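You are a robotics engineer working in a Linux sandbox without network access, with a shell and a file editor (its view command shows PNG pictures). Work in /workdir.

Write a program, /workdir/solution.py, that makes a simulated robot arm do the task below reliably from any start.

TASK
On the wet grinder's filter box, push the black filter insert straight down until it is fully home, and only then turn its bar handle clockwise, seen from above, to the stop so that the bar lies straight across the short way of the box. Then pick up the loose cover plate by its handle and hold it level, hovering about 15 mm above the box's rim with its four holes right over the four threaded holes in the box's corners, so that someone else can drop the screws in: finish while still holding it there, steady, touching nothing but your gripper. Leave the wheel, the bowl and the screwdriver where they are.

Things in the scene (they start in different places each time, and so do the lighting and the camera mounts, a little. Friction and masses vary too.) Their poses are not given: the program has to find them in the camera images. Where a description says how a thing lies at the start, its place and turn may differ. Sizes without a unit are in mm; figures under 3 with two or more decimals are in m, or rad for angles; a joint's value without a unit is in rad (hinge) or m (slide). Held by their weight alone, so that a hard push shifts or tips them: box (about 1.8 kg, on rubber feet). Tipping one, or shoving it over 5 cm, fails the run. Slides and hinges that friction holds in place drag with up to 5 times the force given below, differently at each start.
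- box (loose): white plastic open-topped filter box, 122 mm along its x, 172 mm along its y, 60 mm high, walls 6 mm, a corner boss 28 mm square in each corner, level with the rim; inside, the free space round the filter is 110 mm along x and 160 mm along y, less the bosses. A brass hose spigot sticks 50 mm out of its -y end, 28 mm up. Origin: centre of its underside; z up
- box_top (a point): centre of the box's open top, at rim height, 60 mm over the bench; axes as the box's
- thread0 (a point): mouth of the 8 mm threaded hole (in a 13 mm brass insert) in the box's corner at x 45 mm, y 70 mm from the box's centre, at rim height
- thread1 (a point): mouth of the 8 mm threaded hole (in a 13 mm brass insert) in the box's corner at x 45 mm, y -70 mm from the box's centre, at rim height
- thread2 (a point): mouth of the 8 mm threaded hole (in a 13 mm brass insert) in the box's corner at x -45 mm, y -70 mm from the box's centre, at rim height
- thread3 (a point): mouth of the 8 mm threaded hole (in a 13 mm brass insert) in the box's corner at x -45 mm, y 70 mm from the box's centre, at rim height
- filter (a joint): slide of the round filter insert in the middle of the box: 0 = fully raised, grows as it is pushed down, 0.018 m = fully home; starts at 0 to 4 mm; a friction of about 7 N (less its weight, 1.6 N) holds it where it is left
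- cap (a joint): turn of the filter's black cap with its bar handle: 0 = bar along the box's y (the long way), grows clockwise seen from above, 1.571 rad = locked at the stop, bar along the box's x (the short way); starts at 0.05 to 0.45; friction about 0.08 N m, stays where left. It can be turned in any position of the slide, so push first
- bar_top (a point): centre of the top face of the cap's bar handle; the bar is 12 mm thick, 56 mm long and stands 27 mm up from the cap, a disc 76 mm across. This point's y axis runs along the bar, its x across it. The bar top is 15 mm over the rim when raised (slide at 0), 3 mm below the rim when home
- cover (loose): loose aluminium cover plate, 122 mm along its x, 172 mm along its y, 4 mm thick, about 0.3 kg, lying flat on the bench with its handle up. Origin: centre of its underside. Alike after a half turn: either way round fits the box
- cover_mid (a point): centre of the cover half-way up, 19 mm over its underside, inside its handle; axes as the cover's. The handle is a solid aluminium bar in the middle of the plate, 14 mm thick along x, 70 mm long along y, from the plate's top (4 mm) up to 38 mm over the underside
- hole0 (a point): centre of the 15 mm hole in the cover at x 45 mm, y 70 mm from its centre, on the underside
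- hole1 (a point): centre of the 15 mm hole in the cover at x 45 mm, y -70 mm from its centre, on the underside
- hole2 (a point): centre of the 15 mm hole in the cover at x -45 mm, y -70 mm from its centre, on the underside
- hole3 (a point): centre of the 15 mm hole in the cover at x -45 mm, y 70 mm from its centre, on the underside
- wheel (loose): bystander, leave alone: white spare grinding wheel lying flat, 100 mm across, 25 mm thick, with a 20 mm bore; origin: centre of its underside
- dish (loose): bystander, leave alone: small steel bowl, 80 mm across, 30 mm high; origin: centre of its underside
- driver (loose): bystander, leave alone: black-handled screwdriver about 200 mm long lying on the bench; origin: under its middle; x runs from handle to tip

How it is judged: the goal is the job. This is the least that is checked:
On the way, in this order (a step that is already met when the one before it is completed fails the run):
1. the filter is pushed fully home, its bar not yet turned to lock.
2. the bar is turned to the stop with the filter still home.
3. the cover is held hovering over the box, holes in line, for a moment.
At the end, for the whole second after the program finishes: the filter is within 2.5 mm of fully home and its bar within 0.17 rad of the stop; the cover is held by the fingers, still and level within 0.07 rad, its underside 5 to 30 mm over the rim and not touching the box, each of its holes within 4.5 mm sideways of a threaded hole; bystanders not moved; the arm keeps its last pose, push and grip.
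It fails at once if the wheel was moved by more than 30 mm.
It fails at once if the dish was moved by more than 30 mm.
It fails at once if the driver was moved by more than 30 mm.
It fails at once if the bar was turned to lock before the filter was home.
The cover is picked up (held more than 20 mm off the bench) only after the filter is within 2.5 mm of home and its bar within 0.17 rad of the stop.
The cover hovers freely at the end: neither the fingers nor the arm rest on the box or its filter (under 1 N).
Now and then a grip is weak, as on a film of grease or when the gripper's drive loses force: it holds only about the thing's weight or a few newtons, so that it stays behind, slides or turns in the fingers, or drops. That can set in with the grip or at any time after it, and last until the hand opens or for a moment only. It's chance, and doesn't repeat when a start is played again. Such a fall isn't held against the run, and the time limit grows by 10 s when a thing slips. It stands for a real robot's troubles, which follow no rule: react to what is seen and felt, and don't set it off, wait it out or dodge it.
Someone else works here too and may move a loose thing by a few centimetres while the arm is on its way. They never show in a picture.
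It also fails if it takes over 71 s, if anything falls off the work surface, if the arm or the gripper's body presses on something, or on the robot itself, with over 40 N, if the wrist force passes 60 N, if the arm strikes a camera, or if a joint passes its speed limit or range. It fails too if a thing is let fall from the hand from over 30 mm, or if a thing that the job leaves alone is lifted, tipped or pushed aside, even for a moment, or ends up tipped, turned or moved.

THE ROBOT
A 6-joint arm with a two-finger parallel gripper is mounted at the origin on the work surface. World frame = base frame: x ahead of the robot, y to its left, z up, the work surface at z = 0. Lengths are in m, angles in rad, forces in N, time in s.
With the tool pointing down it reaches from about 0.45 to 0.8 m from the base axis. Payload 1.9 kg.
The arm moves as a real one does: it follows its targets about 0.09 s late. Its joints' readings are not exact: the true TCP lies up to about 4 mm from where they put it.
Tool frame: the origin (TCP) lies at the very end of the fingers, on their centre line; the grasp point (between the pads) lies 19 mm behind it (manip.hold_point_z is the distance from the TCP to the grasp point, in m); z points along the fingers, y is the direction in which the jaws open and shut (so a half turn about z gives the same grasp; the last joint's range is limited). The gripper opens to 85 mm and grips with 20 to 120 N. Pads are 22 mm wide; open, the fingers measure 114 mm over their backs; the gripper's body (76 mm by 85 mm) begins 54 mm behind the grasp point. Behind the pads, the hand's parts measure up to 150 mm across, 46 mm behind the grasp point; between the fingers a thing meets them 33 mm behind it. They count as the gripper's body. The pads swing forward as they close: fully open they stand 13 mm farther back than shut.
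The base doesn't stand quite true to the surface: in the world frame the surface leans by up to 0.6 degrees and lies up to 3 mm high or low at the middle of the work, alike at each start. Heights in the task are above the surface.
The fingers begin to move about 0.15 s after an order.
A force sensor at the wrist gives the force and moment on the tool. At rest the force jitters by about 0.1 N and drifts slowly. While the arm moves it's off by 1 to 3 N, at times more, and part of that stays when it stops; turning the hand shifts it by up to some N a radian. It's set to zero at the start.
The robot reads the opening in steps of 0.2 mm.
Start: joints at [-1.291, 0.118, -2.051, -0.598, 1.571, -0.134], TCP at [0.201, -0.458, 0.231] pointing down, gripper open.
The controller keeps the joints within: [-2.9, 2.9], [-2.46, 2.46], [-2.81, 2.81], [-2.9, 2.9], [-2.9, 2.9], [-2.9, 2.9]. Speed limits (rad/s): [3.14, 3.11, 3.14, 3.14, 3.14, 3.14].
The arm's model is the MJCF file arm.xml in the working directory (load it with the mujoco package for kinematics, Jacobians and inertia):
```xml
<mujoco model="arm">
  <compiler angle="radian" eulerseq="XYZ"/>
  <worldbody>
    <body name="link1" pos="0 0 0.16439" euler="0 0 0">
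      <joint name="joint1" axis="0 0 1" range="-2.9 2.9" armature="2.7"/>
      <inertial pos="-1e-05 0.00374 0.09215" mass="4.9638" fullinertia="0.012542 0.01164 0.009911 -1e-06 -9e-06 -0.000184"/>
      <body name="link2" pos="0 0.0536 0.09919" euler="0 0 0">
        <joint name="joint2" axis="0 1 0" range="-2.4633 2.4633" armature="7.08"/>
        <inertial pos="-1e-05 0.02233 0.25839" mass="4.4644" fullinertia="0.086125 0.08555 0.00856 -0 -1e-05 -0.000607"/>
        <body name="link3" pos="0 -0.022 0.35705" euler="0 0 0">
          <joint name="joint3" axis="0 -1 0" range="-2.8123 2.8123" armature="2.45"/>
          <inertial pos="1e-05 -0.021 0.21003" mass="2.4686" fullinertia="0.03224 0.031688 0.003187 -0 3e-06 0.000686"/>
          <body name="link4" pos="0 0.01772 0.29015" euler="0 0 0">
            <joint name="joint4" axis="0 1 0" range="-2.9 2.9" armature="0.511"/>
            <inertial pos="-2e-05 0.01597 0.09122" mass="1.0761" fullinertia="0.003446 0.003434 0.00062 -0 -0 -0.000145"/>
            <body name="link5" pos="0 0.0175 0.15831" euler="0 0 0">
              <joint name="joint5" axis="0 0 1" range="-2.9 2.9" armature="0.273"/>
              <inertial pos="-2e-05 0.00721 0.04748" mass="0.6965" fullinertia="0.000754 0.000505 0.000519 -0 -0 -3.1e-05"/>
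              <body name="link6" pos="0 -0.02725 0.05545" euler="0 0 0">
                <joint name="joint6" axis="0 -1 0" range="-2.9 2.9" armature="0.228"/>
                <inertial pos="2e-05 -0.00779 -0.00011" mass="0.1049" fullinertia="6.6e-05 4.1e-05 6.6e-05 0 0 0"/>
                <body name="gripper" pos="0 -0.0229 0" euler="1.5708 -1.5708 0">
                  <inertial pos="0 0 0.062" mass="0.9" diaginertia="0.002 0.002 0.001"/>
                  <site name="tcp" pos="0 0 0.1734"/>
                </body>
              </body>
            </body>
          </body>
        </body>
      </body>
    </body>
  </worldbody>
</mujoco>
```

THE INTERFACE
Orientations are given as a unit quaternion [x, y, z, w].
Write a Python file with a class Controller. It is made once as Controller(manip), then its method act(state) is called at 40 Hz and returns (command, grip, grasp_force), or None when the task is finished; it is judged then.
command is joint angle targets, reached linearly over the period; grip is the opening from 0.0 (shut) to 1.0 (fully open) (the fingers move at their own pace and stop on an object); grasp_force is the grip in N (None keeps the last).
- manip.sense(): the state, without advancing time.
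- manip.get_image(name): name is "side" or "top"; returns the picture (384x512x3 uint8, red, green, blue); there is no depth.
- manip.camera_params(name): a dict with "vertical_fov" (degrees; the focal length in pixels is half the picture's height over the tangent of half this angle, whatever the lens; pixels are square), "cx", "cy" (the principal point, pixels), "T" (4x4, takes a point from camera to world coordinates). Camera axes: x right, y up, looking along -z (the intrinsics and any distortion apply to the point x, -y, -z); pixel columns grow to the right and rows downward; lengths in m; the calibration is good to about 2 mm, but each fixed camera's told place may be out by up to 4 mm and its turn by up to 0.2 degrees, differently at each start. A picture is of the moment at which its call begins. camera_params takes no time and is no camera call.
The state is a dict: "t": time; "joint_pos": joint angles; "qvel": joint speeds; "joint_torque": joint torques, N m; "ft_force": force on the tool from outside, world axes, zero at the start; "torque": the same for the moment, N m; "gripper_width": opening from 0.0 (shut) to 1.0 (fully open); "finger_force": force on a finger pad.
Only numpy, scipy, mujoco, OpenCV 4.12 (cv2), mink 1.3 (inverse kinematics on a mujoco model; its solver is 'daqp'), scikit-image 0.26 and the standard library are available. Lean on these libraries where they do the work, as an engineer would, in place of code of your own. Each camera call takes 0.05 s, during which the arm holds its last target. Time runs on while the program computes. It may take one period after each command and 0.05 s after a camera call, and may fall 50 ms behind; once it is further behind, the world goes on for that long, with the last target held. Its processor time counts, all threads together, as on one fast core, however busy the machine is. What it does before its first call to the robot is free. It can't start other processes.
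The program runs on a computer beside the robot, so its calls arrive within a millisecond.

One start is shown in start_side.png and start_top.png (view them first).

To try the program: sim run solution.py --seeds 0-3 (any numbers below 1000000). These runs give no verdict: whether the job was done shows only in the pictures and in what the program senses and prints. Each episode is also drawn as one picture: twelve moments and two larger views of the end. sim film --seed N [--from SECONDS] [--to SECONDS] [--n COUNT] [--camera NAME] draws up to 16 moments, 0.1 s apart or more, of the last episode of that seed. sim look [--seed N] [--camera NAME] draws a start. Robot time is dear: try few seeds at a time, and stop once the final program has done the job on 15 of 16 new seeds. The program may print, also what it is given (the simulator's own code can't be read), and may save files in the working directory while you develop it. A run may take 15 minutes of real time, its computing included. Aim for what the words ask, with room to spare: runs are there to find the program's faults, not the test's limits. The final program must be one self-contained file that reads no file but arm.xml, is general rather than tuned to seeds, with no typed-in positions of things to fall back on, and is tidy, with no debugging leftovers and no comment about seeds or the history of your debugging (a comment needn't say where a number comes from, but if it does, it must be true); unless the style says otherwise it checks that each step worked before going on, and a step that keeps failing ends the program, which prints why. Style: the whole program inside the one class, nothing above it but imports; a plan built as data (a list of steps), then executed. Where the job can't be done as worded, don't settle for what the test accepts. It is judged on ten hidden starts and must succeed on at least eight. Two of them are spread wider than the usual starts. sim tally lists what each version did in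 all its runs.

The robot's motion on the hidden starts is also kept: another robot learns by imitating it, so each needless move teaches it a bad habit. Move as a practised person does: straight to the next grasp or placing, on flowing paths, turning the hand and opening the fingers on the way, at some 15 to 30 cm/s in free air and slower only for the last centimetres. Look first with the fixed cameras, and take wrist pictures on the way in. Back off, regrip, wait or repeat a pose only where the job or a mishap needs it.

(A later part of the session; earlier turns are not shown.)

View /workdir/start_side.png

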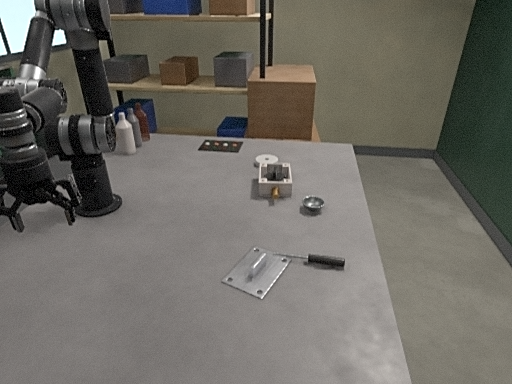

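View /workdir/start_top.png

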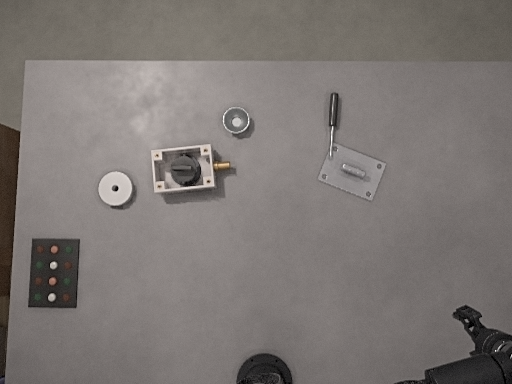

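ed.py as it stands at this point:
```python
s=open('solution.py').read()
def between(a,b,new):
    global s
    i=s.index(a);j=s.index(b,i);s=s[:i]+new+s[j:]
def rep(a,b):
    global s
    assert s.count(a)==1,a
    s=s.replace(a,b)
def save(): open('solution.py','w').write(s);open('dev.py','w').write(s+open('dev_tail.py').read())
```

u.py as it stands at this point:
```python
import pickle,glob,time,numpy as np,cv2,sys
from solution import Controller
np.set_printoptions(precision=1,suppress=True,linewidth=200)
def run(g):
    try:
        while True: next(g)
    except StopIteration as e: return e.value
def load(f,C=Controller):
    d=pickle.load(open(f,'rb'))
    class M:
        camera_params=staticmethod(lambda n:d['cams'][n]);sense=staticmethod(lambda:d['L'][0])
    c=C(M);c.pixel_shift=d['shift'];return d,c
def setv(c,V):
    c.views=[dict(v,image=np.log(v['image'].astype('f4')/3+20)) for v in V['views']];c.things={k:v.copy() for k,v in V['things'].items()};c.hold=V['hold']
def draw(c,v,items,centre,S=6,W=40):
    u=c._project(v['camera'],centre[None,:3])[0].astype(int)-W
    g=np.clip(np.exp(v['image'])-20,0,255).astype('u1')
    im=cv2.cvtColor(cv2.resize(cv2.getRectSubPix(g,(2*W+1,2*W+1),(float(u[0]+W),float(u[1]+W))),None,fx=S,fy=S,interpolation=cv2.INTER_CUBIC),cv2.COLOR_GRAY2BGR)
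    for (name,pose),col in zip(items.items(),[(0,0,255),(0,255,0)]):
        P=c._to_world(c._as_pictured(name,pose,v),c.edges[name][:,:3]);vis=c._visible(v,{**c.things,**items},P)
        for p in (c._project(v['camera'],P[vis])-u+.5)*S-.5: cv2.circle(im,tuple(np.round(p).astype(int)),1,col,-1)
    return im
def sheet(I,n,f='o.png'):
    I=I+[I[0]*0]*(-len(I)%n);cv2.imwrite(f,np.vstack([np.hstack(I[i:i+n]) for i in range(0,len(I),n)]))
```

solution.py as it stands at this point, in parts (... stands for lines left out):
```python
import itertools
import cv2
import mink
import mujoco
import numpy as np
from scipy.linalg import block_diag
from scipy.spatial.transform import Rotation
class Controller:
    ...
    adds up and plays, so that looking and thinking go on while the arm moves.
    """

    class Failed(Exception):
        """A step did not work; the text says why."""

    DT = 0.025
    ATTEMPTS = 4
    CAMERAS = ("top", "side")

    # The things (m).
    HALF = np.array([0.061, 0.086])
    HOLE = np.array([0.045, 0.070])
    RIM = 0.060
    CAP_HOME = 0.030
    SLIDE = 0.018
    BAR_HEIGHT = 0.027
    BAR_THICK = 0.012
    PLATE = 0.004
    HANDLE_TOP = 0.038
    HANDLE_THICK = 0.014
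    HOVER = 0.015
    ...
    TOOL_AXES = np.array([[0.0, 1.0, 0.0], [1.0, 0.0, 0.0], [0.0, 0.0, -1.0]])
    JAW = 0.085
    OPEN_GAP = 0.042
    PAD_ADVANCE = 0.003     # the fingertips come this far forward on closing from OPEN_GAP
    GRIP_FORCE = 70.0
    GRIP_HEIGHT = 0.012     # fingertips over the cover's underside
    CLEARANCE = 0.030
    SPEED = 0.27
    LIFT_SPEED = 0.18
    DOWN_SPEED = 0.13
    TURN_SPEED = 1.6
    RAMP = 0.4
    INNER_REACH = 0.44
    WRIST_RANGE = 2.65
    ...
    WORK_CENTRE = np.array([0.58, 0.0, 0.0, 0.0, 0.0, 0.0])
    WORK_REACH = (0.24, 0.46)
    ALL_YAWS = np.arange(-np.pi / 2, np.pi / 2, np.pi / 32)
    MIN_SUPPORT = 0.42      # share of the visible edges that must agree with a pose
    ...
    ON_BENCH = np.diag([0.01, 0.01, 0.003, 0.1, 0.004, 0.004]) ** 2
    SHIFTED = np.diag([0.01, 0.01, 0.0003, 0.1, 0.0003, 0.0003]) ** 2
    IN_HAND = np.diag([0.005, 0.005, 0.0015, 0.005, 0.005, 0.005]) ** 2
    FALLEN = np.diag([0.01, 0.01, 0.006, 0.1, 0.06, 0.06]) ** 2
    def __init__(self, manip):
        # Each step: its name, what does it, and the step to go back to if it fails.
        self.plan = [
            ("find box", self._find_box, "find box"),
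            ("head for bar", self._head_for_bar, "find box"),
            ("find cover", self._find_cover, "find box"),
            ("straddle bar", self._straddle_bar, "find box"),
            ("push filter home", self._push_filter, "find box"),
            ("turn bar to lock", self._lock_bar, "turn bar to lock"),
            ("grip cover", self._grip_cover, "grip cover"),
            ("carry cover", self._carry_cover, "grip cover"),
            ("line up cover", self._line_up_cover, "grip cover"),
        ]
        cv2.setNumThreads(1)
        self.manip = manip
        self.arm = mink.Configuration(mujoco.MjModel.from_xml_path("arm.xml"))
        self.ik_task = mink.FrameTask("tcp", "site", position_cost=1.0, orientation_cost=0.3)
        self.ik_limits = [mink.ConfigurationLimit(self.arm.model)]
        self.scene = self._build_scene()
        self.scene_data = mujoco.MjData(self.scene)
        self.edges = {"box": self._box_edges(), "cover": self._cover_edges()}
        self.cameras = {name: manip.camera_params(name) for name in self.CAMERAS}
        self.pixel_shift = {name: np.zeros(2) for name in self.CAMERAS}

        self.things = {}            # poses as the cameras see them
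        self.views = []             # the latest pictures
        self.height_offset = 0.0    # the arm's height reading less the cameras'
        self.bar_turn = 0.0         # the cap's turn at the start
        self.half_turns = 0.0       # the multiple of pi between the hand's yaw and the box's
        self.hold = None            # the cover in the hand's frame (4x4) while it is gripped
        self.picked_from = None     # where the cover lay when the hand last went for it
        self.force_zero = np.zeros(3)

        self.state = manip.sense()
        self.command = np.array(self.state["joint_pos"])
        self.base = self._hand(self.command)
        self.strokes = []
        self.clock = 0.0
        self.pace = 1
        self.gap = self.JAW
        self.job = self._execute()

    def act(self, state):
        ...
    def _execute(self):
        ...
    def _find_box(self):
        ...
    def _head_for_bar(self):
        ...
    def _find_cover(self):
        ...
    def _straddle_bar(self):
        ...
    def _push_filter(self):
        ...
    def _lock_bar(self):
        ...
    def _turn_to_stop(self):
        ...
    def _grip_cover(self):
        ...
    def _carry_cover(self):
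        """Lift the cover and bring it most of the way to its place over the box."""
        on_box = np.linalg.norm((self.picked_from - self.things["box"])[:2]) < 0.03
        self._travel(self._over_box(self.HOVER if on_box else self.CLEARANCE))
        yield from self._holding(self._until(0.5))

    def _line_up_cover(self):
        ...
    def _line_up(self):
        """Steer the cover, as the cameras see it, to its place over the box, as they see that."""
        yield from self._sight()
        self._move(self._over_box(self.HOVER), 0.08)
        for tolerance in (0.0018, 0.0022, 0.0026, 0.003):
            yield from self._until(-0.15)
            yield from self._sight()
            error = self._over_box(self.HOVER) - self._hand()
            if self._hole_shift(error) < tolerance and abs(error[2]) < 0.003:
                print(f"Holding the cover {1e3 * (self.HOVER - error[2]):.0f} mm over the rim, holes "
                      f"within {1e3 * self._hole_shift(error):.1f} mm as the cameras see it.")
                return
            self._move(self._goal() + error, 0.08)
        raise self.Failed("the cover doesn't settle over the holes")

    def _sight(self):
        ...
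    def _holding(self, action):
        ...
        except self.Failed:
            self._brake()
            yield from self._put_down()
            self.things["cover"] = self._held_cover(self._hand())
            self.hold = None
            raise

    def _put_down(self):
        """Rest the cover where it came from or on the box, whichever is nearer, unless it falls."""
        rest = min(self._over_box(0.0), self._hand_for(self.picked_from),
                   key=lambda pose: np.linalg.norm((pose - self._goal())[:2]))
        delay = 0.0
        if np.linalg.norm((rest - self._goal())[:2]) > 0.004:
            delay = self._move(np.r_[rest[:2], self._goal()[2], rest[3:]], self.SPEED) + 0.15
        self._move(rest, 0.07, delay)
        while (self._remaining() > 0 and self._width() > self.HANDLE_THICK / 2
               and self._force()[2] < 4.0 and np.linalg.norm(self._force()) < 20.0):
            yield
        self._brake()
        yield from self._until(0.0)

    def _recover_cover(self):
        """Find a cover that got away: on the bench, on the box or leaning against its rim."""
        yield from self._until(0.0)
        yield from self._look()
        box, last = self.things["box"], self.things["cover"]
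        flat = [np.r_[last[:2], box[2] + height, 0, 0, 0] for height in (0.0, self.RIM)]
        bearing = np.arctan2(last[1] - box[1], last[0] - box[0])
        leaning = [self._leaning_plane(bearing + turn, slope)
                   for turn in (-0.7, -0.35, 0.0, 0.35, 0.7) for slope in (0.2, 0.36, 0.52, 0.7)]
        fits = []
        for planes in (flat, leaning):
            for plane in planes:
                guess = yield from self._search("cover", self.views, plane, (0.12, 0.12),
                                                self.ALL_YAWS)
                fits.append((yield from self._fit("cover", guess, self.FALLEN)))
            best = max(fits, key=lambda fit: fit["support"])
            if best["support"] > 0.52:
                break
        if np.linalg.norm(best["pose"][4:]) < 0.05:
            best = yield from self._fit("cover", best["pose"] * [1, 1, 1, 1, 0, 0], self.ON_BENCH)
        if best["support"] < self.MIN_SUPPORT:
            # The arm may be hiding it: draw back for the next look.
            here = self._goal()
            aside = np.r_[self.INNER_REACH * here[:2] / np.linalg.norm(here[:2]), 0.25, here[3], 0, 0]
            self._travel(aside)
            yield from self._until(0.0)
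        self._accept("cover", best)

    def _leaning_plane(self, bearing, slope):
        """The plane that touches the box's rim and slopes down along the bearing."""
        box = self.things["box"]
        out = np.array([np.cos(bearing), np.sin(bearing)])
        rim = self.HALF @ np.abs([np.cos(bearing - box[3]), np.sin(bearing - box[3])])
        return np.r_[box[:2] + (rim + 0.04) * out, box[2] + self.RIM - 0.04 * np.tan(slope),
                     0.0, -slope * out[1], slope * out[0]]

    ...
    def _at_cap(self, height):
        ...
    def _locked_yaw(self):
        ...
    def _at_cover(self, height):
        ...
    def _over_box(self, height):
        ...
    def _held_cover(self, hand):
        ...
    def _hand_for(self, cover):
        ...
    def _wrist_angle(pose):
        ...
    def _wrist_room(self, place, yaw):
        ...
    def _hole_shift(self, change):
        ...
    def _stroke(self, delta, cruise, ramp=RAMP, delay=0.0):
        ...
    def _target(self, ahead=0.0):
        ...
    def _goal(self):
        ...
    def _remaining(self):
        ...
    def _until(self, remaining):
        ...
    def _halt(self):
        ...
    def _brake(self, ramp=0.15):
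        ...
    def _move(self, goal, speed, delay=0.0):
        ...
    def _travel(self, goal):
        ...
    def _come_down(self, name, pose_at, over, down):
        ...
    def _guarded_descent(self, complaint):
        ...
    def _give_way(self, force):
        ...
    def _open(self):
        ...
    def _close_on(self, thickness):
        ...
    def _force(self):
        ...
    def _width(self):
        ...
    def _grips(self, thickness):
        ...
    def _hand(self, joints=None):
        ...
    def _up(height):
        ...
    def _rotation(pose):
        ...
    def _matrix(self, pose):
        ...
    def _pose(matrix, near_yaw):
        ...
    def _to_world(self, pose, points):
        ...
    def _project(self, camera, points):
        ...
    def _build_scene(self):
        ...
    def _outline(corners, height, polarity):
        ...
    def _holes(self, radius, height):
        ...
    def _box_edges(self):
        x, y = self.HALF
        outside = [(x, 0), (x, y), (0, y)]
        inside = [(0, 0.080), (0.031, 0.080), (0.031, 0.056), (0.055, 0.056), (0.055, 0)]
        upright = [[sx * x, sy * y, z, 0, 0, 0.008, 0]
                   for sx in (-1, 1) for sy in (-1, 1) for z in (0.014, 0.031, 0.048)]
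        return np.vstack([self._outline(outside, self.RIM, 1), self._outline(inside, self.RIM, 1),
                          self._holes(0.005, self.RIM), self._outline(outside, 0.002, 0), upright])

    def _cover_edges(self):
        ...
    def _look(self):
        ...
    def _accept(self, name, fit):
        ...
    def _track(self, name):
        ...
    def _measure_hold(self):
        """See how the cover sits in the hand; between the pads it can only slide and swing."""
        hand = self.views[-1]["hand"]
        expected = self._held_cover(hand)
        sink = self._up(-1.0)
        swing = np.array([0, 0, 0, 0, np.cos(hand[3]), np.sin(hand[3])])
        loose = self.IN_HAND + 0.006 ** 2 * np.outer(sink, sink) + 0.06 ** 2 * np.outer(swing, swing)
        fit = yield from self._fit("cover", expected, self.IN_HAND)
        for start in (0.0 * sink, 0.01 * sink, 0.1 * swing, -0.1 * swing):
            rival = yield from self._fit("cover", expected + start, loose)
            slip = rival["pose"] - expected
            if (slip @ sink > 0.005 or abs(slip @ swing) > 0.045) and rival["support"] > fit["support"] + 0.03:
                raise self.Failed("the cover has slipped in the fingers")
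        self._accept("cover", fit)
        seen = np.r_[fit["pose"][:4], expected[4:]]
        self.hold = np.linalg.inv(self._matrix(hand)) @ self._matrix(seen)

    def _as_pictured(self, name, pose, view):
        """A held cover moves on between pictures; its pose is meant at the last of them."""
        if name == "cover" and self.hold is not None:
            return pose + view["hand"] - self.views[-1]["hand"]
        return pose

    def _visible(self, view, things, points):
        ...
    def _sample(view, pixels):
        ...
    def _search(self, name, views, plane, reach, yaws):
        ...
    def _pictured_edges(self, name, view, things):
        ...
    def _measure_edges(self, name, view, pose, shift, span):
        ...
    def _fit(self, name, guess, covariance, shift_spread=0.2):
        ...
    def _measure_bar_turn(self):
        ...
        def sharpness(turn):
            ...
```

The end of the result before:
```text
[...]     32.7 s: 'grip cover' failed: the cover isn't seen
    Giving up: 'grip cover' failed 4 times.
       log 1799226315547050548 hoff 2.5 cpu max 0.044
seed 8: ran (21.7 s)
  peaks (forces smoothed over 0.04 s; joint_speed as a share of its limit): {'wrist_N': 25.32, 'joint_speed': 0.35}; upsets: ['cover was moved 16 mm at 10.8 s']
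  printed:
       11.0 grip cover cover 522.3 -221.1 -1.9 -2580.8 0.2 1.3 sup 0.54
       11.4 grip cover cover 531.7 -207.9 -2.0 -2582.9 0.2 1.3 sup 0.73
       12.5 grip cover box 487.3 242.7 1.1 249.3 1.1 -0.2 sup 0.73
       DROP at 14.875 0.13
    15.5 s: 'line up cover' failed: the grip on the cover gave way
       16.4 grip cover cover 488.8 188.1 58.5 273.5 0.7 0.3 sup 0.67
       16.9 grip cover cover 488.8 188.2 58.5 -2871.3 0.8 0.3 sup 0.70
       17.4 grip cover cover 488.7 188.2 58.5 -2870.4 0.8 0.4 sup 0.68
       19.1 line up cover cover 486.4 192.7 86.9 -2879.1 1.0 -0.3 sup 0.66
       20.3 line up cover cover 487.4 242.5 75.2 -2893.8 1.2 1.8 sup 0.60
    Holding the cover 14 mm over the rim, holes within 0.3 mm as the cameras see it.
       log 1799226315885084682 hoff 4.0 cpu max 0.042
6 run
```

```bash
cd /workdir; sim film --seed 6 --from 19.3 --to 20.8 --n 12 --camera side; sim film --seed 7 --from 13.5 --to 16 --n 12 --camera side; sim film --seed 6 --from 12 --to 16.5 --n 12 --camera side
```

```text
picture: /workdir/pics/part_0_6.png
picture: /workdir/pics/part_1_7.png
picture: /workdir/pics/part_2_6.png
```

View /workdir/pics/part_0_6.png

View /workdir/pics/part_1_7.png

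View /workdir/pics/part_2_6.png

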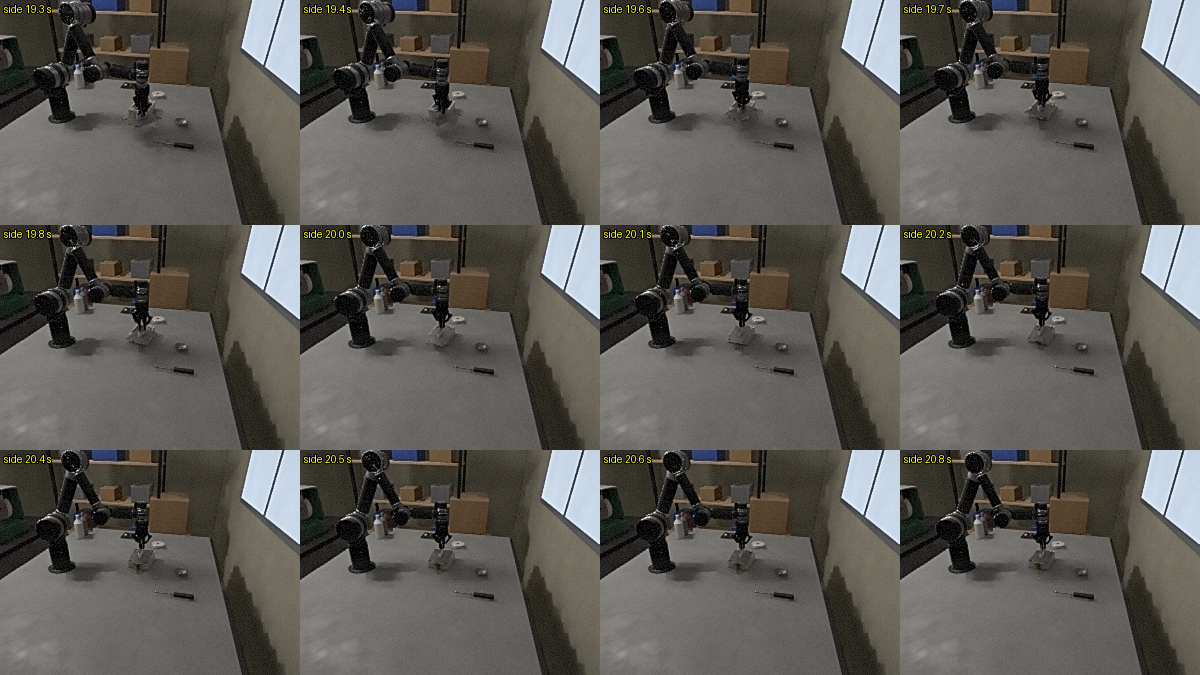

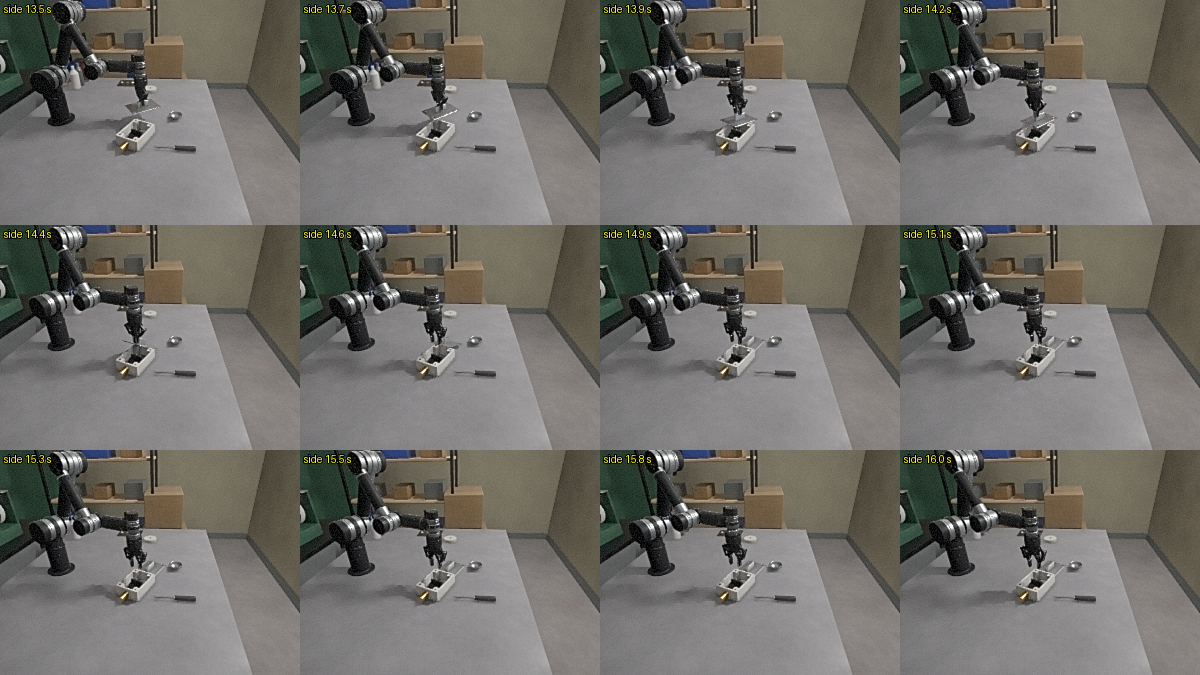

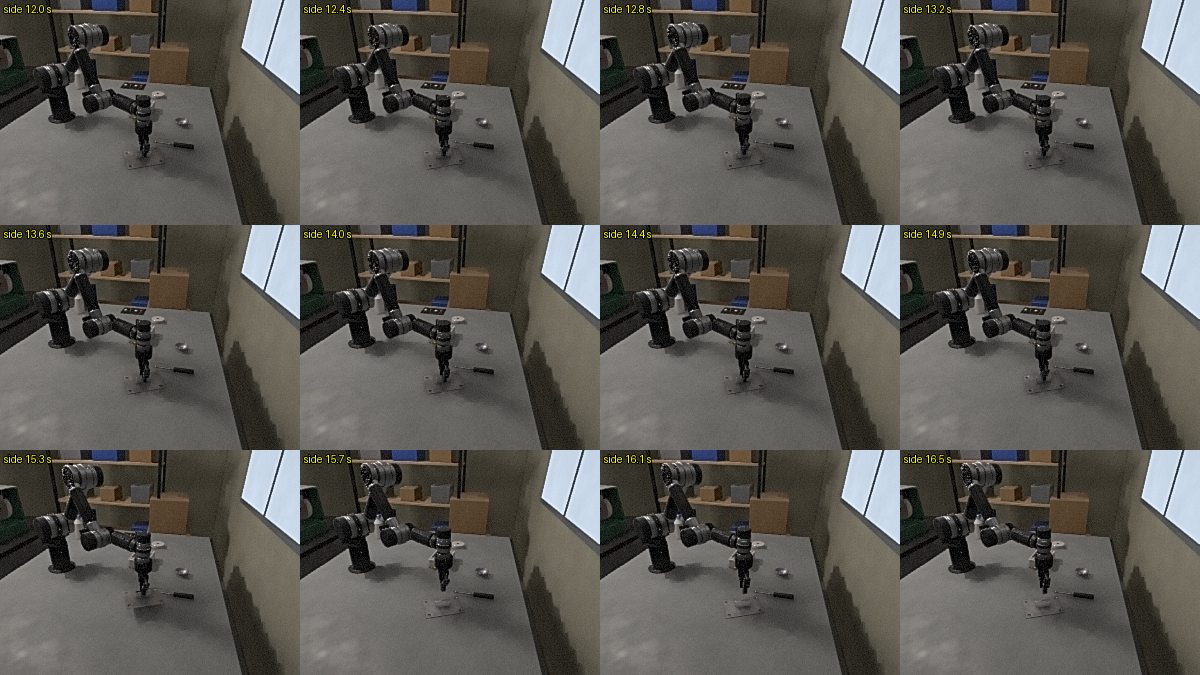

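```bash
cd /workdir; python - <<'E'
from ed import *
between('    def _put_down(self):','    def _leaning_plane','''    def _put_down(self):
        """Rest the cover where it came from or on the box, whichever is nearer, unless it falls."""
        rest = min(self._over_box(0.0), self._hand_for(self.picked_from),
                   key=lambda pose: np.linalg.norm((pose - self._goal())[:2]))
        delay = 0.0
        if np.linalg.norm((rest - self._goal())[:2]) > 0.004:
            delay = self._move(np.r_[rest[:2], self._goal()[2], rest[3:]], self.SPEED) + 0.15
        if self._goal()[2] > rest[2] + self.CLEARANCE + 0.01:
            delay = self._move(rest + self._up(self.CLEARANCE), self.DOWN_SPEED, delay) + 0.15
        self._move(rest, 0.02, delay)   # it may hang low in the fingers and touch early
        while (self._remaining() > 0 and self._width() > self.HANDLE_THICK / 2
               and self._force()[2] < 4.0 and np.linalg.norm(self._force()) < 20.0):
            yield
        self._brake(0.15 if self._force()[2] < 4.0 else self.DT)
        yield from self._until(0.0)

    def _recover_cover(self):
        """Find a cover that got away: on the bench, on the box or leaning against its rim."""
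        yield from self._until(-0.5)
        yield from self._look()
        box, last = self.things["box"], self.things["cover"]
        bearing = np.arctan2(last[1] - box[1], last[0] - box[0])
        flat = [np.r_[last[:2], box[2] + height, 0, 0, 0] for height in (0.0, self.RIM)]
        leaning = [self._leaning_plane(bearing + turn, slope)
                   for turn in (-0.8, -0.4, 0.0, 0.4, 0.8) for slope in (0.25, 0.45, 0.65)]
        best = {"support": 0.0}
        for planes, reach in ((flat, 0.15), (leaning, 0.09)):
            for plane in planes:
                fit = yield from self._search("cover", self.views, plane, (reach, reach), self.ALL_YAWS)
                for _ in range(3):
                    fit = yield from self._fit("cover", fit, self.FALLEN)
                if fit["support"] > best["support"] and not self._box_shows_through(fit["pose"]):
                    best = fit
            if best["support"] > 0.52:
                break
        if best["support"] < self.MIN_SUPPORT:
            # The arm may be hiding it: draw back for the next look.
            here = self._goal()
            self._travel(np.r_[self.INNER_REACH * here[:2] / np.linalg.norm(here[:2]), 0.25, here[3], 0, 0])
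            yield from self._until(0.0)
        elif np.linalg.norm(best["pose"][4:]) < 0.05:
            best = yield from self._fit("cover", best["pose"] * [1, 1, 1, 1, 0, 0], self.ON_BENCH)
        self._accept("cover", best)

''')
rep('''                fit = yield from self._search("cover", self.views, plane, (reach, reach), self.ALL_YAWS)
                for _ in range(3):
                    fit = yield from self._fit("cover", fit, self.FALLEN)
''','''                pose = yield from self._search("cover", self.views, plane, (reach, reach), self.ALL_YAWS)
                for _ in range(3):
                    fit = yield from self._fit("cover", pose, self.FALLEN)
                    pose = fit["pose"]
''')
rep('self._box_shows_through(fit["pose"])','self._box_shows_through(pose)')
rep('''    def _as_pictured(''','''    def _box_shows_through(self, cover):
        """Whether the box's opening is seen where this cover would hide it; their outlines match."""
        box, edges = self.things["box"], self._outline(self.OPENING, self.RIM, 1)
        middle = self._to_world(box, edges[:, :3])
        left = np.cross([0, 0, 0.003], edges[:, 3:6]) / np.linalg.norm(edges[:, 3:6], axis=1)[:, None]
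        sides = self._to_world(box, [edges[:, :3] + left, edges[:, :3] - left])
        shown = []
        for view in self.views:
            hidden = (self._visible(view, {"box": box}, middle)
                      & ~self._visible(view, {"box": box, "cover": cover}, middle))
            rim, well = self._sample(view, self._project(view["camera"], sides))
            shown.extend((rim - well)[hidden] > 0.1)
        return len(shown) >= 8 and np.mean(shown) > 0.5

    def _as_pictured(''')
rep('''        inside = [(0, 0.080), (0.031, 0.080), (0.031, 0.056), (0.055, 0.056), (0.055, 0)]
''','')
rep('''        return np.vstack([self._outline(outside, self.RIM, 1), self._outline(inside, self.RIM, 1),
''','''        return np.vstack([self._outline(outside, self.RIM, 1), self._outline(self.OPENING, self.RIM, 1),
''')
rep('''    RIM = 0.060
''','''    OPENING = [(0, 0.080), (0.031, 0.080), (0.031, 0.056), (0.055, 0.056), (0.055, 0)]
    RIM = 0.060
''')
rep('ATTEMPTS = 4','ATTEMPTS = 5')
save()
E
cat > t6.py <<'E'
from u import *
class C(Controller):
    def _look(s): yield
    def _until(s,r): yield
    def _box_shows_through(s,p):
        r=super()._box_shows_through(p)
        if r: print('   veto',p*1e3)
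        return r
    def _accept(s,n,fit): s.res=fit
I=[]
for f in sys.argv[1:]:
    d,c=load(f,C);VV=d['V']
    first=[V for a,V in zip(VV,VV[1:]) if V['tag']=='grip cover' and V['things']['cover'][2]>.04 and V['things']['cover'][2]<.12]
    if not first: continue
    last=first[0]['things']['cover']
    for V in ([first[0]] if len(first)<4 else [v for v in VV if v['t']>=first[0]['t']][:6]):
        setv(c,V);c.things['cover']=last.copy();t=time.process_time();n=sum(1 for _ in c._recover_cover())
        print(f[-10:],V['t'],c.res['pose']*1e3,round(c.res['support'],2),n,round(time.process_time()-t,2))
        I+=[draw(c,v,{'cover':c.res['pose']},last,4,50) for v in c.views]
sheet(I,4)
E
python t6.py data/r_*
```

View /workdir/o.png

```text
078100.pkl 14.15 [ 511.3   50.9   57.2 -459.6    0.5   -0.4] 0.58 21 0.37
843709.pkl 14.3 [ 471.  -150.6   61.1 -231.7    1.5   -0.2] 0.69 21 0.35
513300.pkl 13.575 [528.4 -72.4  59.3 283.3   0.7   0.6] 0.63 21 0.34
   veto [ 496.2 -161.6   57.8 -395.7    7.9   -8.3]
050548.pkl 14.775 [ 525.   -14.1    1.6 -321.1  -75.4  -99.2] 0.59 20 0.34
050548.pkl 15.375 [ 544.1   39.8   -0.8 -390.3    0.4   -0.4] 0.81 21 0.34
050548.pkl 15.8 [ 543.9   39.7    0.4 -389.6    0.5    0.4] 0.8 21 0.32
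050548.pkl 18.4 [ 544.    39.7   -0.2 -390.6    0.4    0. ] 0.82 21 0.34
050548.pkl 23.925 [ 543.9   39.7    0.6 -389.2    0.7    0.3] 0.8 21 0.34
050548.pkl 24.55 [ 544.    39.7    0.4 -389.8    0.5    0.4] 0.8 21 0.33
084682.pkl 16.1 [488.8 188.1  58.5 273.5   0.8   0.3] 0.67 21 0.32
```

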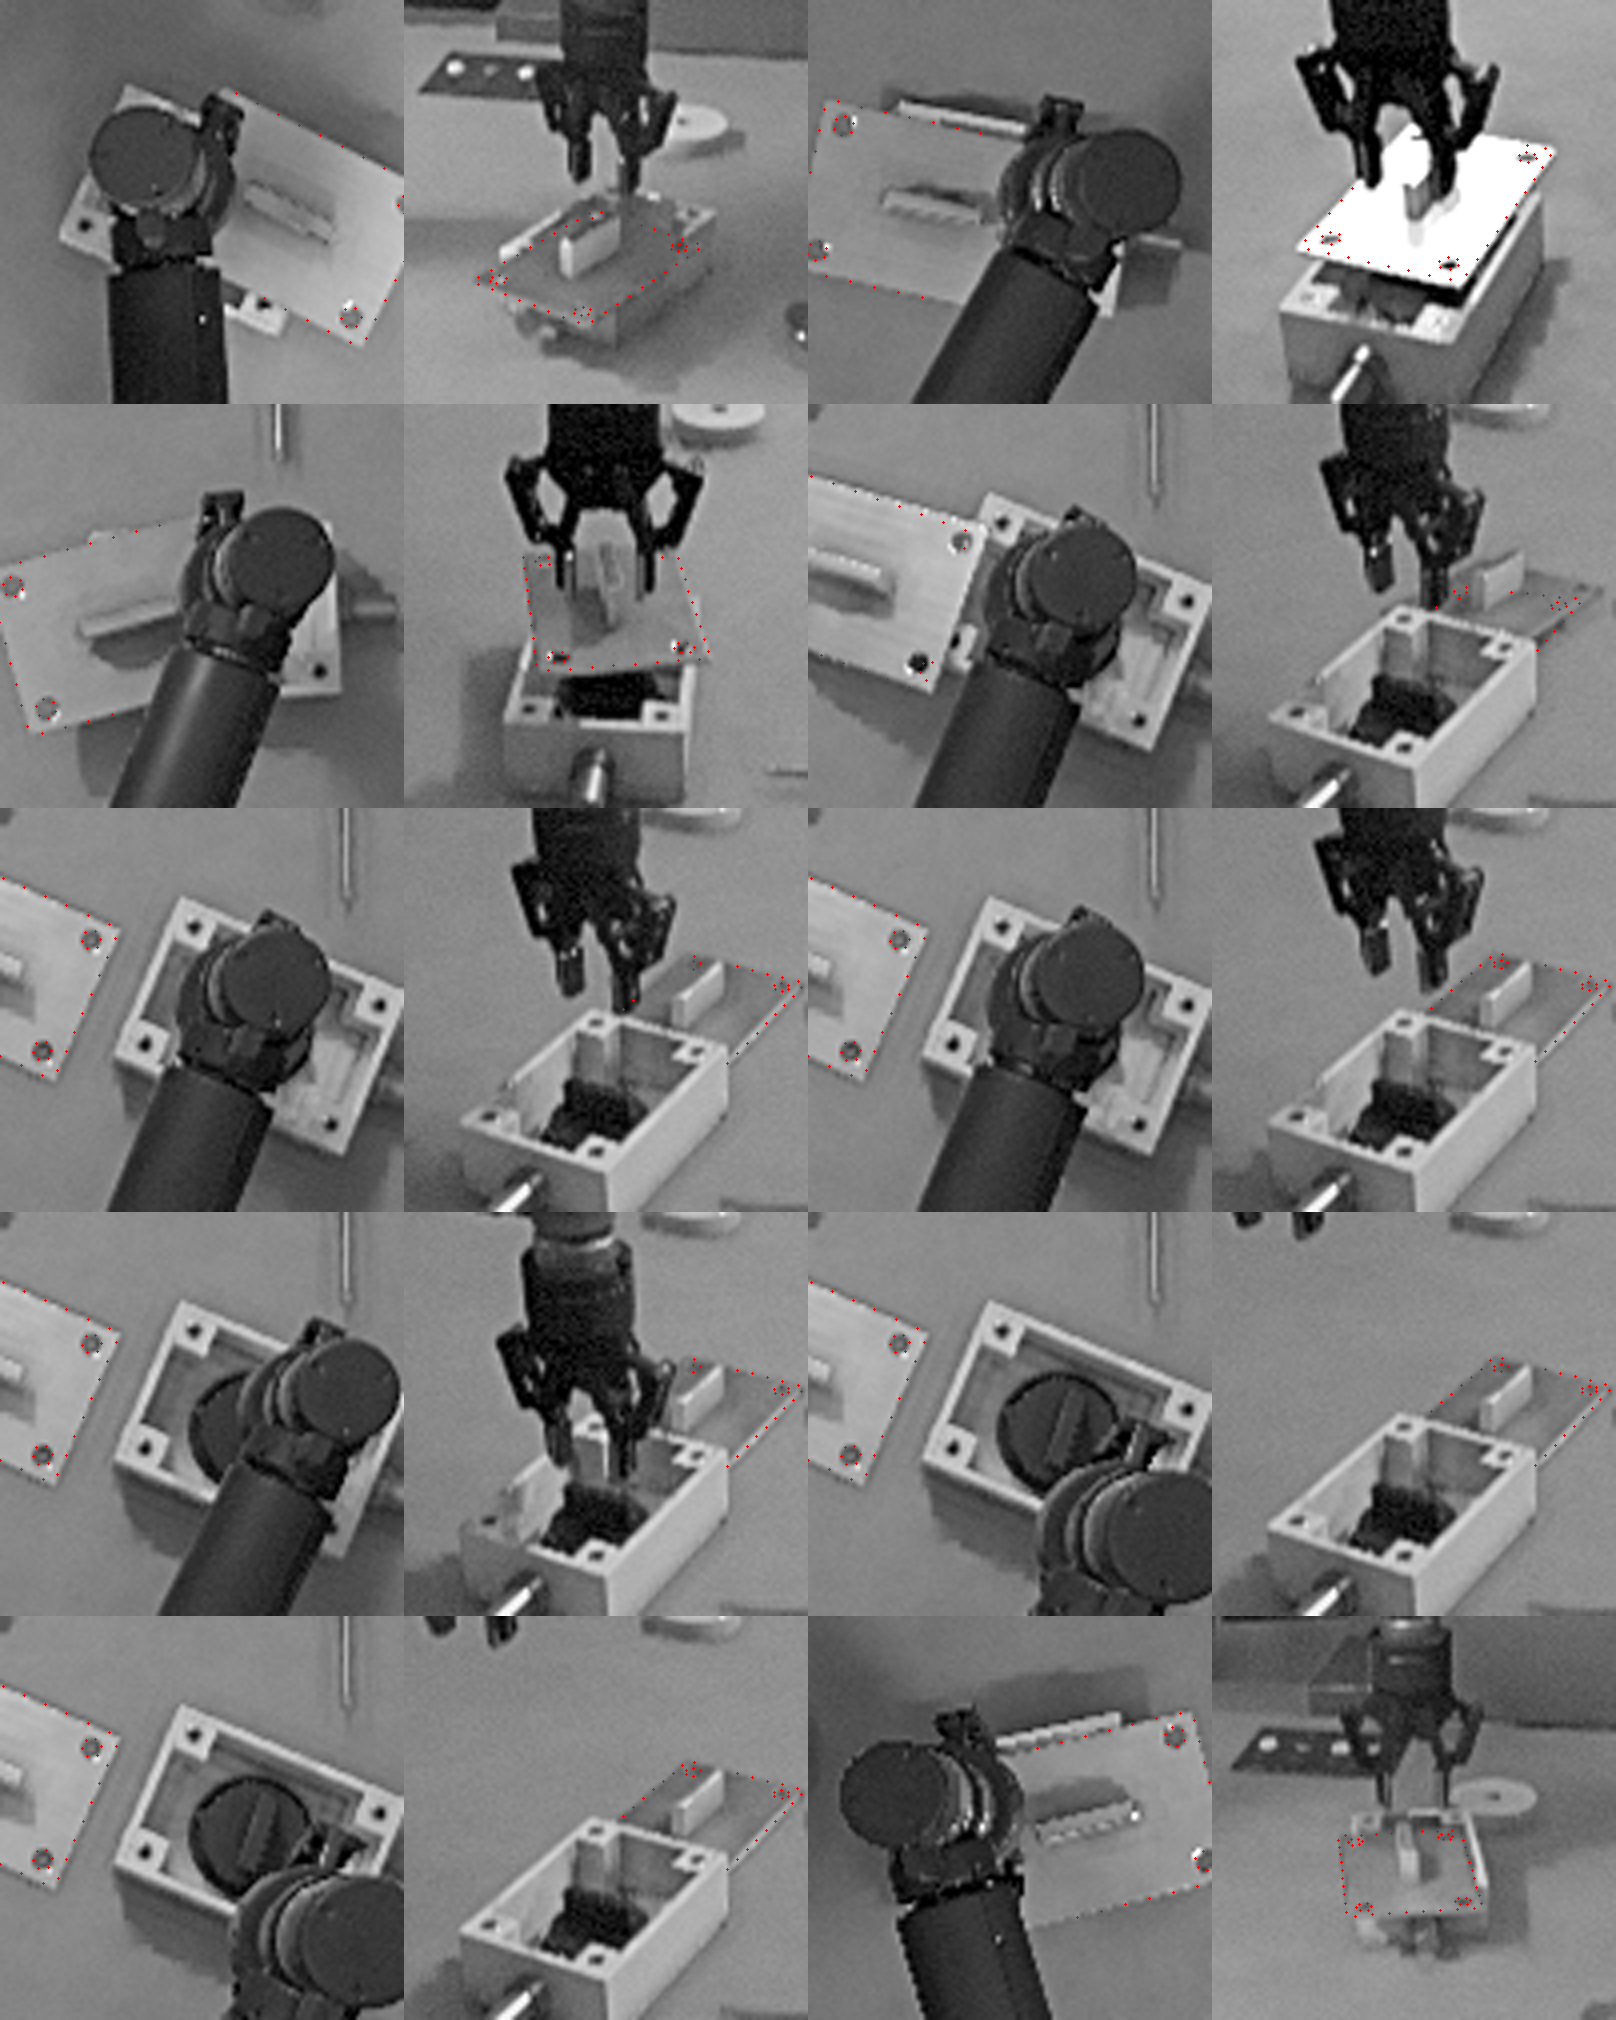

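```bash
cd /workdir; python - <<'E'
from ed import *
between('    def _recover_cover(self):','    def _leaning_plane','''    def _recover_cover(self):
        """Find a cover that got away, and see that it has come to rest."""
        yield from self._until(-0.5)
        yield from self._look()
        fit = yield from self._search_fallen_cover()
        if fit["support"] < self.MIN_SUPPORT:
            # The arm may be hiding it: draw back for the next look.
            here = self._goal()
            near = self.INNER_REACH * here[:2] / np.linalg.norm(here[:2])
            self._travel(np.r_[near, 0.25, here[3], 0, 0])
            yield from self._until(0.0)
        self._accept("cover", fit)
        pose = fit["pose"]
        yield from self._look()
        if np.linalg.norm(pose[4:]) < 0.05:
            fit = yield from self._fit("cover", pose * [1, 1, 1, 1, 0, 0], self.FLAT)
        else:
            fit = yield from self._fit("cover", pose, self.FALLEN)
        self._accept("cover", fit)
        if self._hole_shift(fit["pose"] - pose) > 0.004:
            raise self.Failed("the cover is still sliding")

    def _search_fallen_cover(self):
        """The best fit of the cover on the bench or on the box, or else leaning against the rim."""
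        box, last = self.things["box"], self.things["cover"]
        bearing = np.arctan2(last[1] - box[1], last[0] - box[0])
        flat = [np.r_[last[:2], box[2] + height, 0, 0, 0] for height in (0.0, self.RIM)]
        leaning = [self._leaning_plane(bearing + turn, slope)
                   for turn in (-0.8, -0.4, 0.0, 0.4, 0.8) for slope in (0.25, 0.45, 0.65)]
        best = {"support": 0.0}
        for planes, reach in ((flat, (0.2, 0.2)), (leaning, (0.09, 0.09))):
            for plane in planes:
                pose = yield from self._search("cover", self.views, plane, reach, self.ALL_YAWS)
                for _ in range(3):
                    fit = yield from self._fit("cover", pose, self.FALLEN)
                    pose = fit["pose"]
                lowest = self._to_world(pose, self.edges["cover"][:, :3] * [1, 1, 0])[:, 2].min()
                rests = np.abs(lowest - box[2] - [0.0, self.RIM]).min() < 0.009
                if rests and fit["support"] > best["support"] and not self._box_shows_through(pose):
                    best = fit
            if best["support"] > 0.5:
                break
        return best

''')
s=None
import ed
ed.s=ed.s.replace('ON_BENCH','FLAT')
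save()
E
mv data/r_* old/
cat > t7.py <<'E'
from u import *
rng=np.random.default_rng(0)
fs=sys.argv[1:];st={}
def note(k,v): st.setdefault(k,[]).append(v)
for f in fs:
    d,c=load(f)
    for V in d['V'][1:]:
        tag=V['tag']
        if tag in('straddle bar','grip cover') and V['things']['cover'][2]<.02 or tag=='line up cover':
            name='cover' if tag=='grip cover' else 'box'
            setv(c,V)
            try:
                if tag=='line up cover': run(c._measure_hold())
                run(c._track(name))
            except c.Failed as e: print('FALSE',f,V['t'],tag,e);continue
            T={k:v.copy() for k,v in c.things.items()};hold=c.hold
            key=tag+(' near' if tag=='line up cover' and np.linalg.norm((T['cover']-T['box'])[:2])<.02 else '')
            for _ in range(3):
                a=rng.uniform(0,7);c.things={k:v.copy() for k,v in T.items()}
                c.things[name]+=np.r_[rng.uniform(.015,.05)*np.array([np.cos(a),np.sin(a)]),0,rng.uniform(-.3,.3),0,0]
                try: run(c._track(name));note(key,c._hole_shift(c.things[name]-T[name])*1e3)
                except c.Failed: note(key,999)
            if tag=='line up cover':
                for k,p in dict(z7=[0,0,.007,0,0,0],z12=[0,0,.012,0,0,0],z20=[0,0,.02,0,0,0],t07=[0,0,0,0,.07,0],tm07=[0,0,0,0,-.07,0],t2=[0,0,0,0,.2,0],y8=[0,.008,0,0,0,0],y15=[0,-.015,0,0,0,0]).items():
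                    c.things={k_:v.copy() for k_,v in T.items()};c.hold=hold@c._matrix(np.array(p,float))
                    try: run(c._measure_hold());note(key+' '+k,0 if np.abs(c.hold-hold)[:3].max()*1e3>(3 if k[0]!='y' else 3) else .5) if k[0]!='y' else note(key+' '+k,.5 if np.abs(c.hold-hold)[:2,3].max()<.002 else 0)
                    except c.Failed: note(key+' '+k,1)
for k,v in sorted(st.items()):
    v=np.array(v);print(k,len(v),np.percentile(v,[50,80,95,100]) if v.max()>1 else 'caught %d fixed %d missed %d'%((v==1).sum(),(v==.5).sum(),(v==0).sum()))
E
python t7.py $(ls old/r_17992262* old/r_17992263*)
```

```text
grip cover 78 caught 0 fixed 0 missed 0
line up cover 30 caught 0 fixed 0 missed 0
line up cover near 30 [  1.8   7.8 999.  999. ]
line up cover near t07 10 caught 10 fixed 0 missed 0
line up cover near t2 10 caught 10 fixed 0 missed 0
line up cover near tm07 10 caught 9 fixed 0 missed 1
line up cover near y15 10 caught 3 fixed 0 missed 7
line up cover near y8 10 caught 0 fixed 9 missed 1
line up cover near z12 10 caught 10 fixed 0 missed 0
line up cover near z20 10 caught 10 fixed 0 missed 0
line up cover near z7 10 caught 9 fixed 0 missed 1
line up cover t07 10 caught 10 fixed 0 missed 0
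line up cover t2 10 caught 10 fixed 0 missed 0
line up cover tm07 10 caught 8 fixed 0 missed 2
line up cover y15 10 caught 10 fixed 0 missed 0
line up cover y8 10 caught 0 fixed 10 missed 0
line up cover z12 10 caught 10 fixed 0 missed 0
line up cover z20 10 caught 10 fixed 0 missed 0
line up cover z7 10 caught 9 fixed 0 missed 1
straddle bar 66 caught 0 fixed 0 missed 0
```

```bash
cd /workdir; python - <<'E'
from ed import *
between('        sink = self._up(-1.0)','        self._accept("cover", fit)\n        seen','''        sink = self._up(-1.0)
        slide = np.array([-np.sin(hand[3]), np.cos(hand[3]), 0, 0, 0, 0])
        swing = np.array([0, 0, 0, 0, np.cos(hand[3]), np.sin(hand[3])])
        fit = yield from self._fit("cover", expected, self.IN_HAND)
        for start in (0.012 * slide, -0.012 * slide):
            rival = yield from self._fit("cover", expected + start, self.IN_HAND)
            if rival["support"] > fit["support"] + 0.03:
                fit = rival
        loose = self.IN_HAND + 0.006 ** 2 * np.outer(sink, sink) + 0.06 ** 2 * np.outer(swing, swing)
        for start in (0.01 * sink, 0.08 * swing, -0.08 * swing):
            rival = yield from self._fit("cover", fit["pose"] + start, loose)
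            slip = rival["pose"] - expected
            slipped = slip @ sink > 0.005 or abs(slip @ swing) > 0.045
            if slipped and rival["support"] > fit["support"] + 0.03:
                raise self.Failed("the cover has slipped in the fingers")
''')
rep('''        yield from self._sight()
        self._move(self._over_box(self.HOVER), 0.08)
''','''        self._move(self._over_box(self.HOVER), 0.05, max(self._remaining() - 0.3, 0.0))
        yield from self._sight()
        self._move(self._over_box(self.HOVER), 0.08)
''')
rep('''        self._travel(self._over_box(self.HOVER if on_box else self.CLEARANCE))
''','''        self._travel(self._over_box(self.HOVER if on_box else self.CLEARANCE))
''')
save()
E
python t7.py $(ls old/r_17992262* old/r_17992263*) | grep "FALSE\|near"
(cat dev.py drop_tail.py; echo "DIST=[.165,.17,.17,.16,.175,.17]") > drop.py; sim run drop.py --seeds 6-10 | grep -v "straddle\|find \|turn bar\|drawn"
```

```text
FALSE old/r_1799226206680952245.pkl 14.5 line up cover the cover has slipped in the fingers
line up cover near 30 [  2.8 999.  999.  999. ]
line up cover near t07 10 caught 10 fixed 0 missed 0
line up cover near t2 10 caught 9 fixed 0 missed 1
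line up cover near tm07 10 caught 9 fixed 0 missed 1
line up cover near y15 10 caught 0 fixed 9 missed 1
line up cover near y8 10 caught 0 fixed 9 missed 1
line up cover near z12 10 caught 7 fixed 0 missed 3
line up cover near z20 10 caught 10 fixed 0 missed 0
line up cover near z7 10 caught 9 fixed 0 missed 1
seed 6: ran (23.75 s)
  peaks (forces smoothed over 0.04 s; joint_speed as a share of its limit): {'wrist_N': 27.79, 'joint_speed': 0.63}
  printed:
       10.8 grip cover cover 568.4 -271.1 -0.1 -1129.5 0.4 -0.1 sup 0.69
       11.3 grip cover cover 568.3 -270.7 -0.1 -1132.6 0.4 -0.1 sup 0.65
       11.9 grip cover box 473.0 153.2 -0.0 -120.5 2.0 -0.1 sup 0.72
       DROP at 14.1 0.16
    14.7 s: 'carry cover' failed: the grip on the cover gave way
       16.1 grip cover cover 631.3 55.6 0.2 1508.8 11.3 5.8 sup 0.66
       16.4 grip cover cover 631.5 55.5 -0.5 1506.5 -0.3 0.7 sup 0.65
       17.1 grip cover cover 631.5 55.6 -0.5 -1635.0 -0.3 0.7 sup 0.62
       17.5 grip cover cover 631.3 56.2 -0.5 -1638.1 -0.3 0.7 sup 0.62
       18.1 grip cover box 473.0 153.2 -0.0 -120.8 2.0 -0.1 sup 0.72
       20.1 line up cover cover 519.1 123.0 90.1 -565.4 0.2 -0.6 sup 0.60
       21.2 line up cover cover 471.2 154.3 74.0 -121.5 2.5 -1.2 sup 0.66
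       22.4 line up cover cover 473.1 154.3 73.8 -118.1 3.2 0.6 sup 0.64
    Holding the cover 14 mm over the rim, holes within 0.6 mm as the cameras see it.
       log 1799226527055581520 hoff 4.3 cpu max 0.041
seed 7: ran (21.85 s)
  peaks (forces smoothed over 0.04 s; joint_speed as a share of its limit): {'wrist_N': 26.9, 'joint_speed': 0.44}
  printed:
       10.2 grip cover cover 515.8 312.4 -0.5 -1880.2 0.6 0.9 sup 0.68
       10.7 grip cover cover 515.5 311.8 -0.5 -1876.8 0.6 0.9 sup 0.61
       11.3 grip cover box 495.7 -160.3 -0.6 -382.1 0.2 -1.2 sup 0.69
       DROP at 13.6 0.16
    14.2 s: 'carry cover' failed: the grip on the cover gave way
       15.7 grip cover cover 544.1 39.7 -2.3 -389.0 21.8 -42.5 sup 0.84
       15.9 grip cover cover 544.1 39.8 -0.7 -390.2 0.4 -0.4 sup 0.82
       16.4 grip cover cover 544.1 39.8 -0.7 -390.0 0.4 -0.4 sup 0.82
       16.8 grip cover cover 544.1 40.0 -0.7 -387.7 0.4 -0.4 sup 0.75
       17.4 grip cover box 495.7 -160.1 -0.6 -381.6 0.2 -1.2 sup 0.69
       19.3 line up cover cover 509.6 -91.0 90.4 -376.6 1.6 -0.3 sup 0.65
       20.4 line up cover cover 495.4 -158.6 73.7 -382.0 2.2 -0.2 sup 0.60
    Holding the cover 15 mm over the rim, holes within 1.4 mm as the cameras see it.
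       log 1799226527076052590 hoff 2.5 cpu max 0.041
seed 8: ran (22.9 s)
  peaks (forces smoothed over 0.04 s; joint_speed as a share of its limit): {'wrist_N': 25.32, 'joint_speed': 0.35}; upsets: ['cover was moved 16 mm at 10.8 s']
  printed:
       11.0 grip cover cover 522.3 -221.1 -1.9 -2580.8 0.2 1.3 sup 0.54
       11.4 grip cover cover 531.7 -207.9 -2.0 -2582.9 0.2 1.3 sup 0.73
       12.5 grip cover box 487.3 242.7 1.1 249.3 1.1 -0.2 sup 0.73
       DROP at 14.725 0.175
    15.3 s: 'carry cover' failed: the grip on the cover gave way
       16.8 grip cover cover 522.4 47.0 0.1 254.4 0.7 8.6 sup 0.79
       17.0 grip cover cover 522.4 47.0 0.0 253.5 0.1 0.3 sup 0.79
       17.4 grip cover cover 522.3 46.9 0.0 -2888.5 0.1 0.4 sup 0.80
       17.9 grip cover cover 522.4 47.1 0.0 -2889.8 0.1 0.4 sup 0.74
       18.5 grip cover box 487.4 242.9 1.1 248.2 1.1 -0.2 sup 0.72
       20.4 line up cover cover 498.7 172.2 92.7 -2897.4 2.3 -5.9 sup 0.70
       21.5 line up cover cover 487.4 244.4 75.2 -2893.9 0.8 0.2 sup 0.63
    Holding the cover 14 mm over the rim, holes within 1.6 mm as the cameras see it.
       log 1799226527078067733 hoff 4.0 cpu max 0.040
seed 9: ran (21.22 s)
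  peaks (forces smoothed over 0.04 s; joint_speed as a share of its limit): {'wrist_N': 26.34, 'joint_speed': 0.63}; upsets: ['cover was moved 22 mm at 9.2 s']
  printed:
       9.5 grip cover cover 575.3 166.1 3.1 -948.3 -0.5 0.0 sup 0.62
       9.9 grip cover cover 556.5 155.6 3.2 -951.8 -0.5 0.0 sup 0.78
       11.0 grip cover box 462.0 -259.4 -1.4 247.5 1.5 1.2 sup 0.72
       DROP at 13.075 0.17
    13.7 s: 'carry cover' failed: the grip on the cover gave way
       15.1 grip cover cover 465.9 -61.0 -0.6 254.8 21.4 -57.4 sup 0.85
       15.3 grip cover cover 466.0 -61.1 -1.1 254.9 24.1 -69.3 sup 0.84
       15.8 grip cover cover 465.8 -61.1 -1.1 257.2 24.1 -69.3 sup 0.82
       16.2 grip cover cover 465.7 -61.0 -1.1 255.3 24.1 -69.3 sup 0.73
       16.9 grip cover box 462.0 -259.5 -1.3 243.4 1.5 1.2 sup 0.65
       18.7 line up cover cover 465.0 -189.9 91.2 250.4 9.2 -26.9 sup 0.80
       19.8 line up cover cover 461.9 -261.1 73.8 243.3 1.6 2.1 sup 0.78
    Holding the cover 15 mm over the rim, holes within 1.6 mm as the cameras see it.
       log 1799226527069073740 hoff 2.7 cpu max 0.042
seed 10: ran (22.07 s)
  peaks (forces smoothed over 0.04 s; joint_speed as a share of its limit): {'wrist_N': 21.24, 'joint_speed': 0.39}
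  printed:
       10.5 grip cover cover 472.8 -262.0 -0.9 -2291.0 0.5 1.6 sup 0.84
       11.0 grip cover cover 472.9 -261.7 -0.9 -2293.8 0.5 1.6 sup 0.85
       11.6 grip cover box 517.2 207.5 1.7 -330.6 1.2 0.1 sup 0.64
       DROP at 13.875 0.175
    14.5 s: 'carry cover' failed: the grip on the cover gave way
       15.9 grip cover cover 478.0 7.8 1.2 -283.9 -11.5 -17.6 sup 0.76
       16.1 grip cover cover 477.8 7.8 1.5 -282.3 -0.7 -0.4 sup 0.76
       16.6 grip cover cover 477.8 7.8 1.5 -3423.9 -0.7 -0.5 sup 0.75
       17.1 grip cover cover 477.7 8.0 1.5 -3423.8 -0.7 -0.5 sup 0.74
       17.6 grip cover box 517.3 207.5 1.7 -326.6 1.3 0.1 sup 0.65
       19.5 line up cover cover 504.2 139.9 93.0 -3460.8 0.6 -6.1 sup 0.61
       20.7 line up cover cover 517.4 207.3 76.4 -3469.6 0.9 -0.4 sup 0.56
    Holding the cover 15 mm over the rim, holes within 0.3 mm as the cameras see it.
       log 1799226553078889067 hoff 3.3 cpu max 0.042
5 run
```

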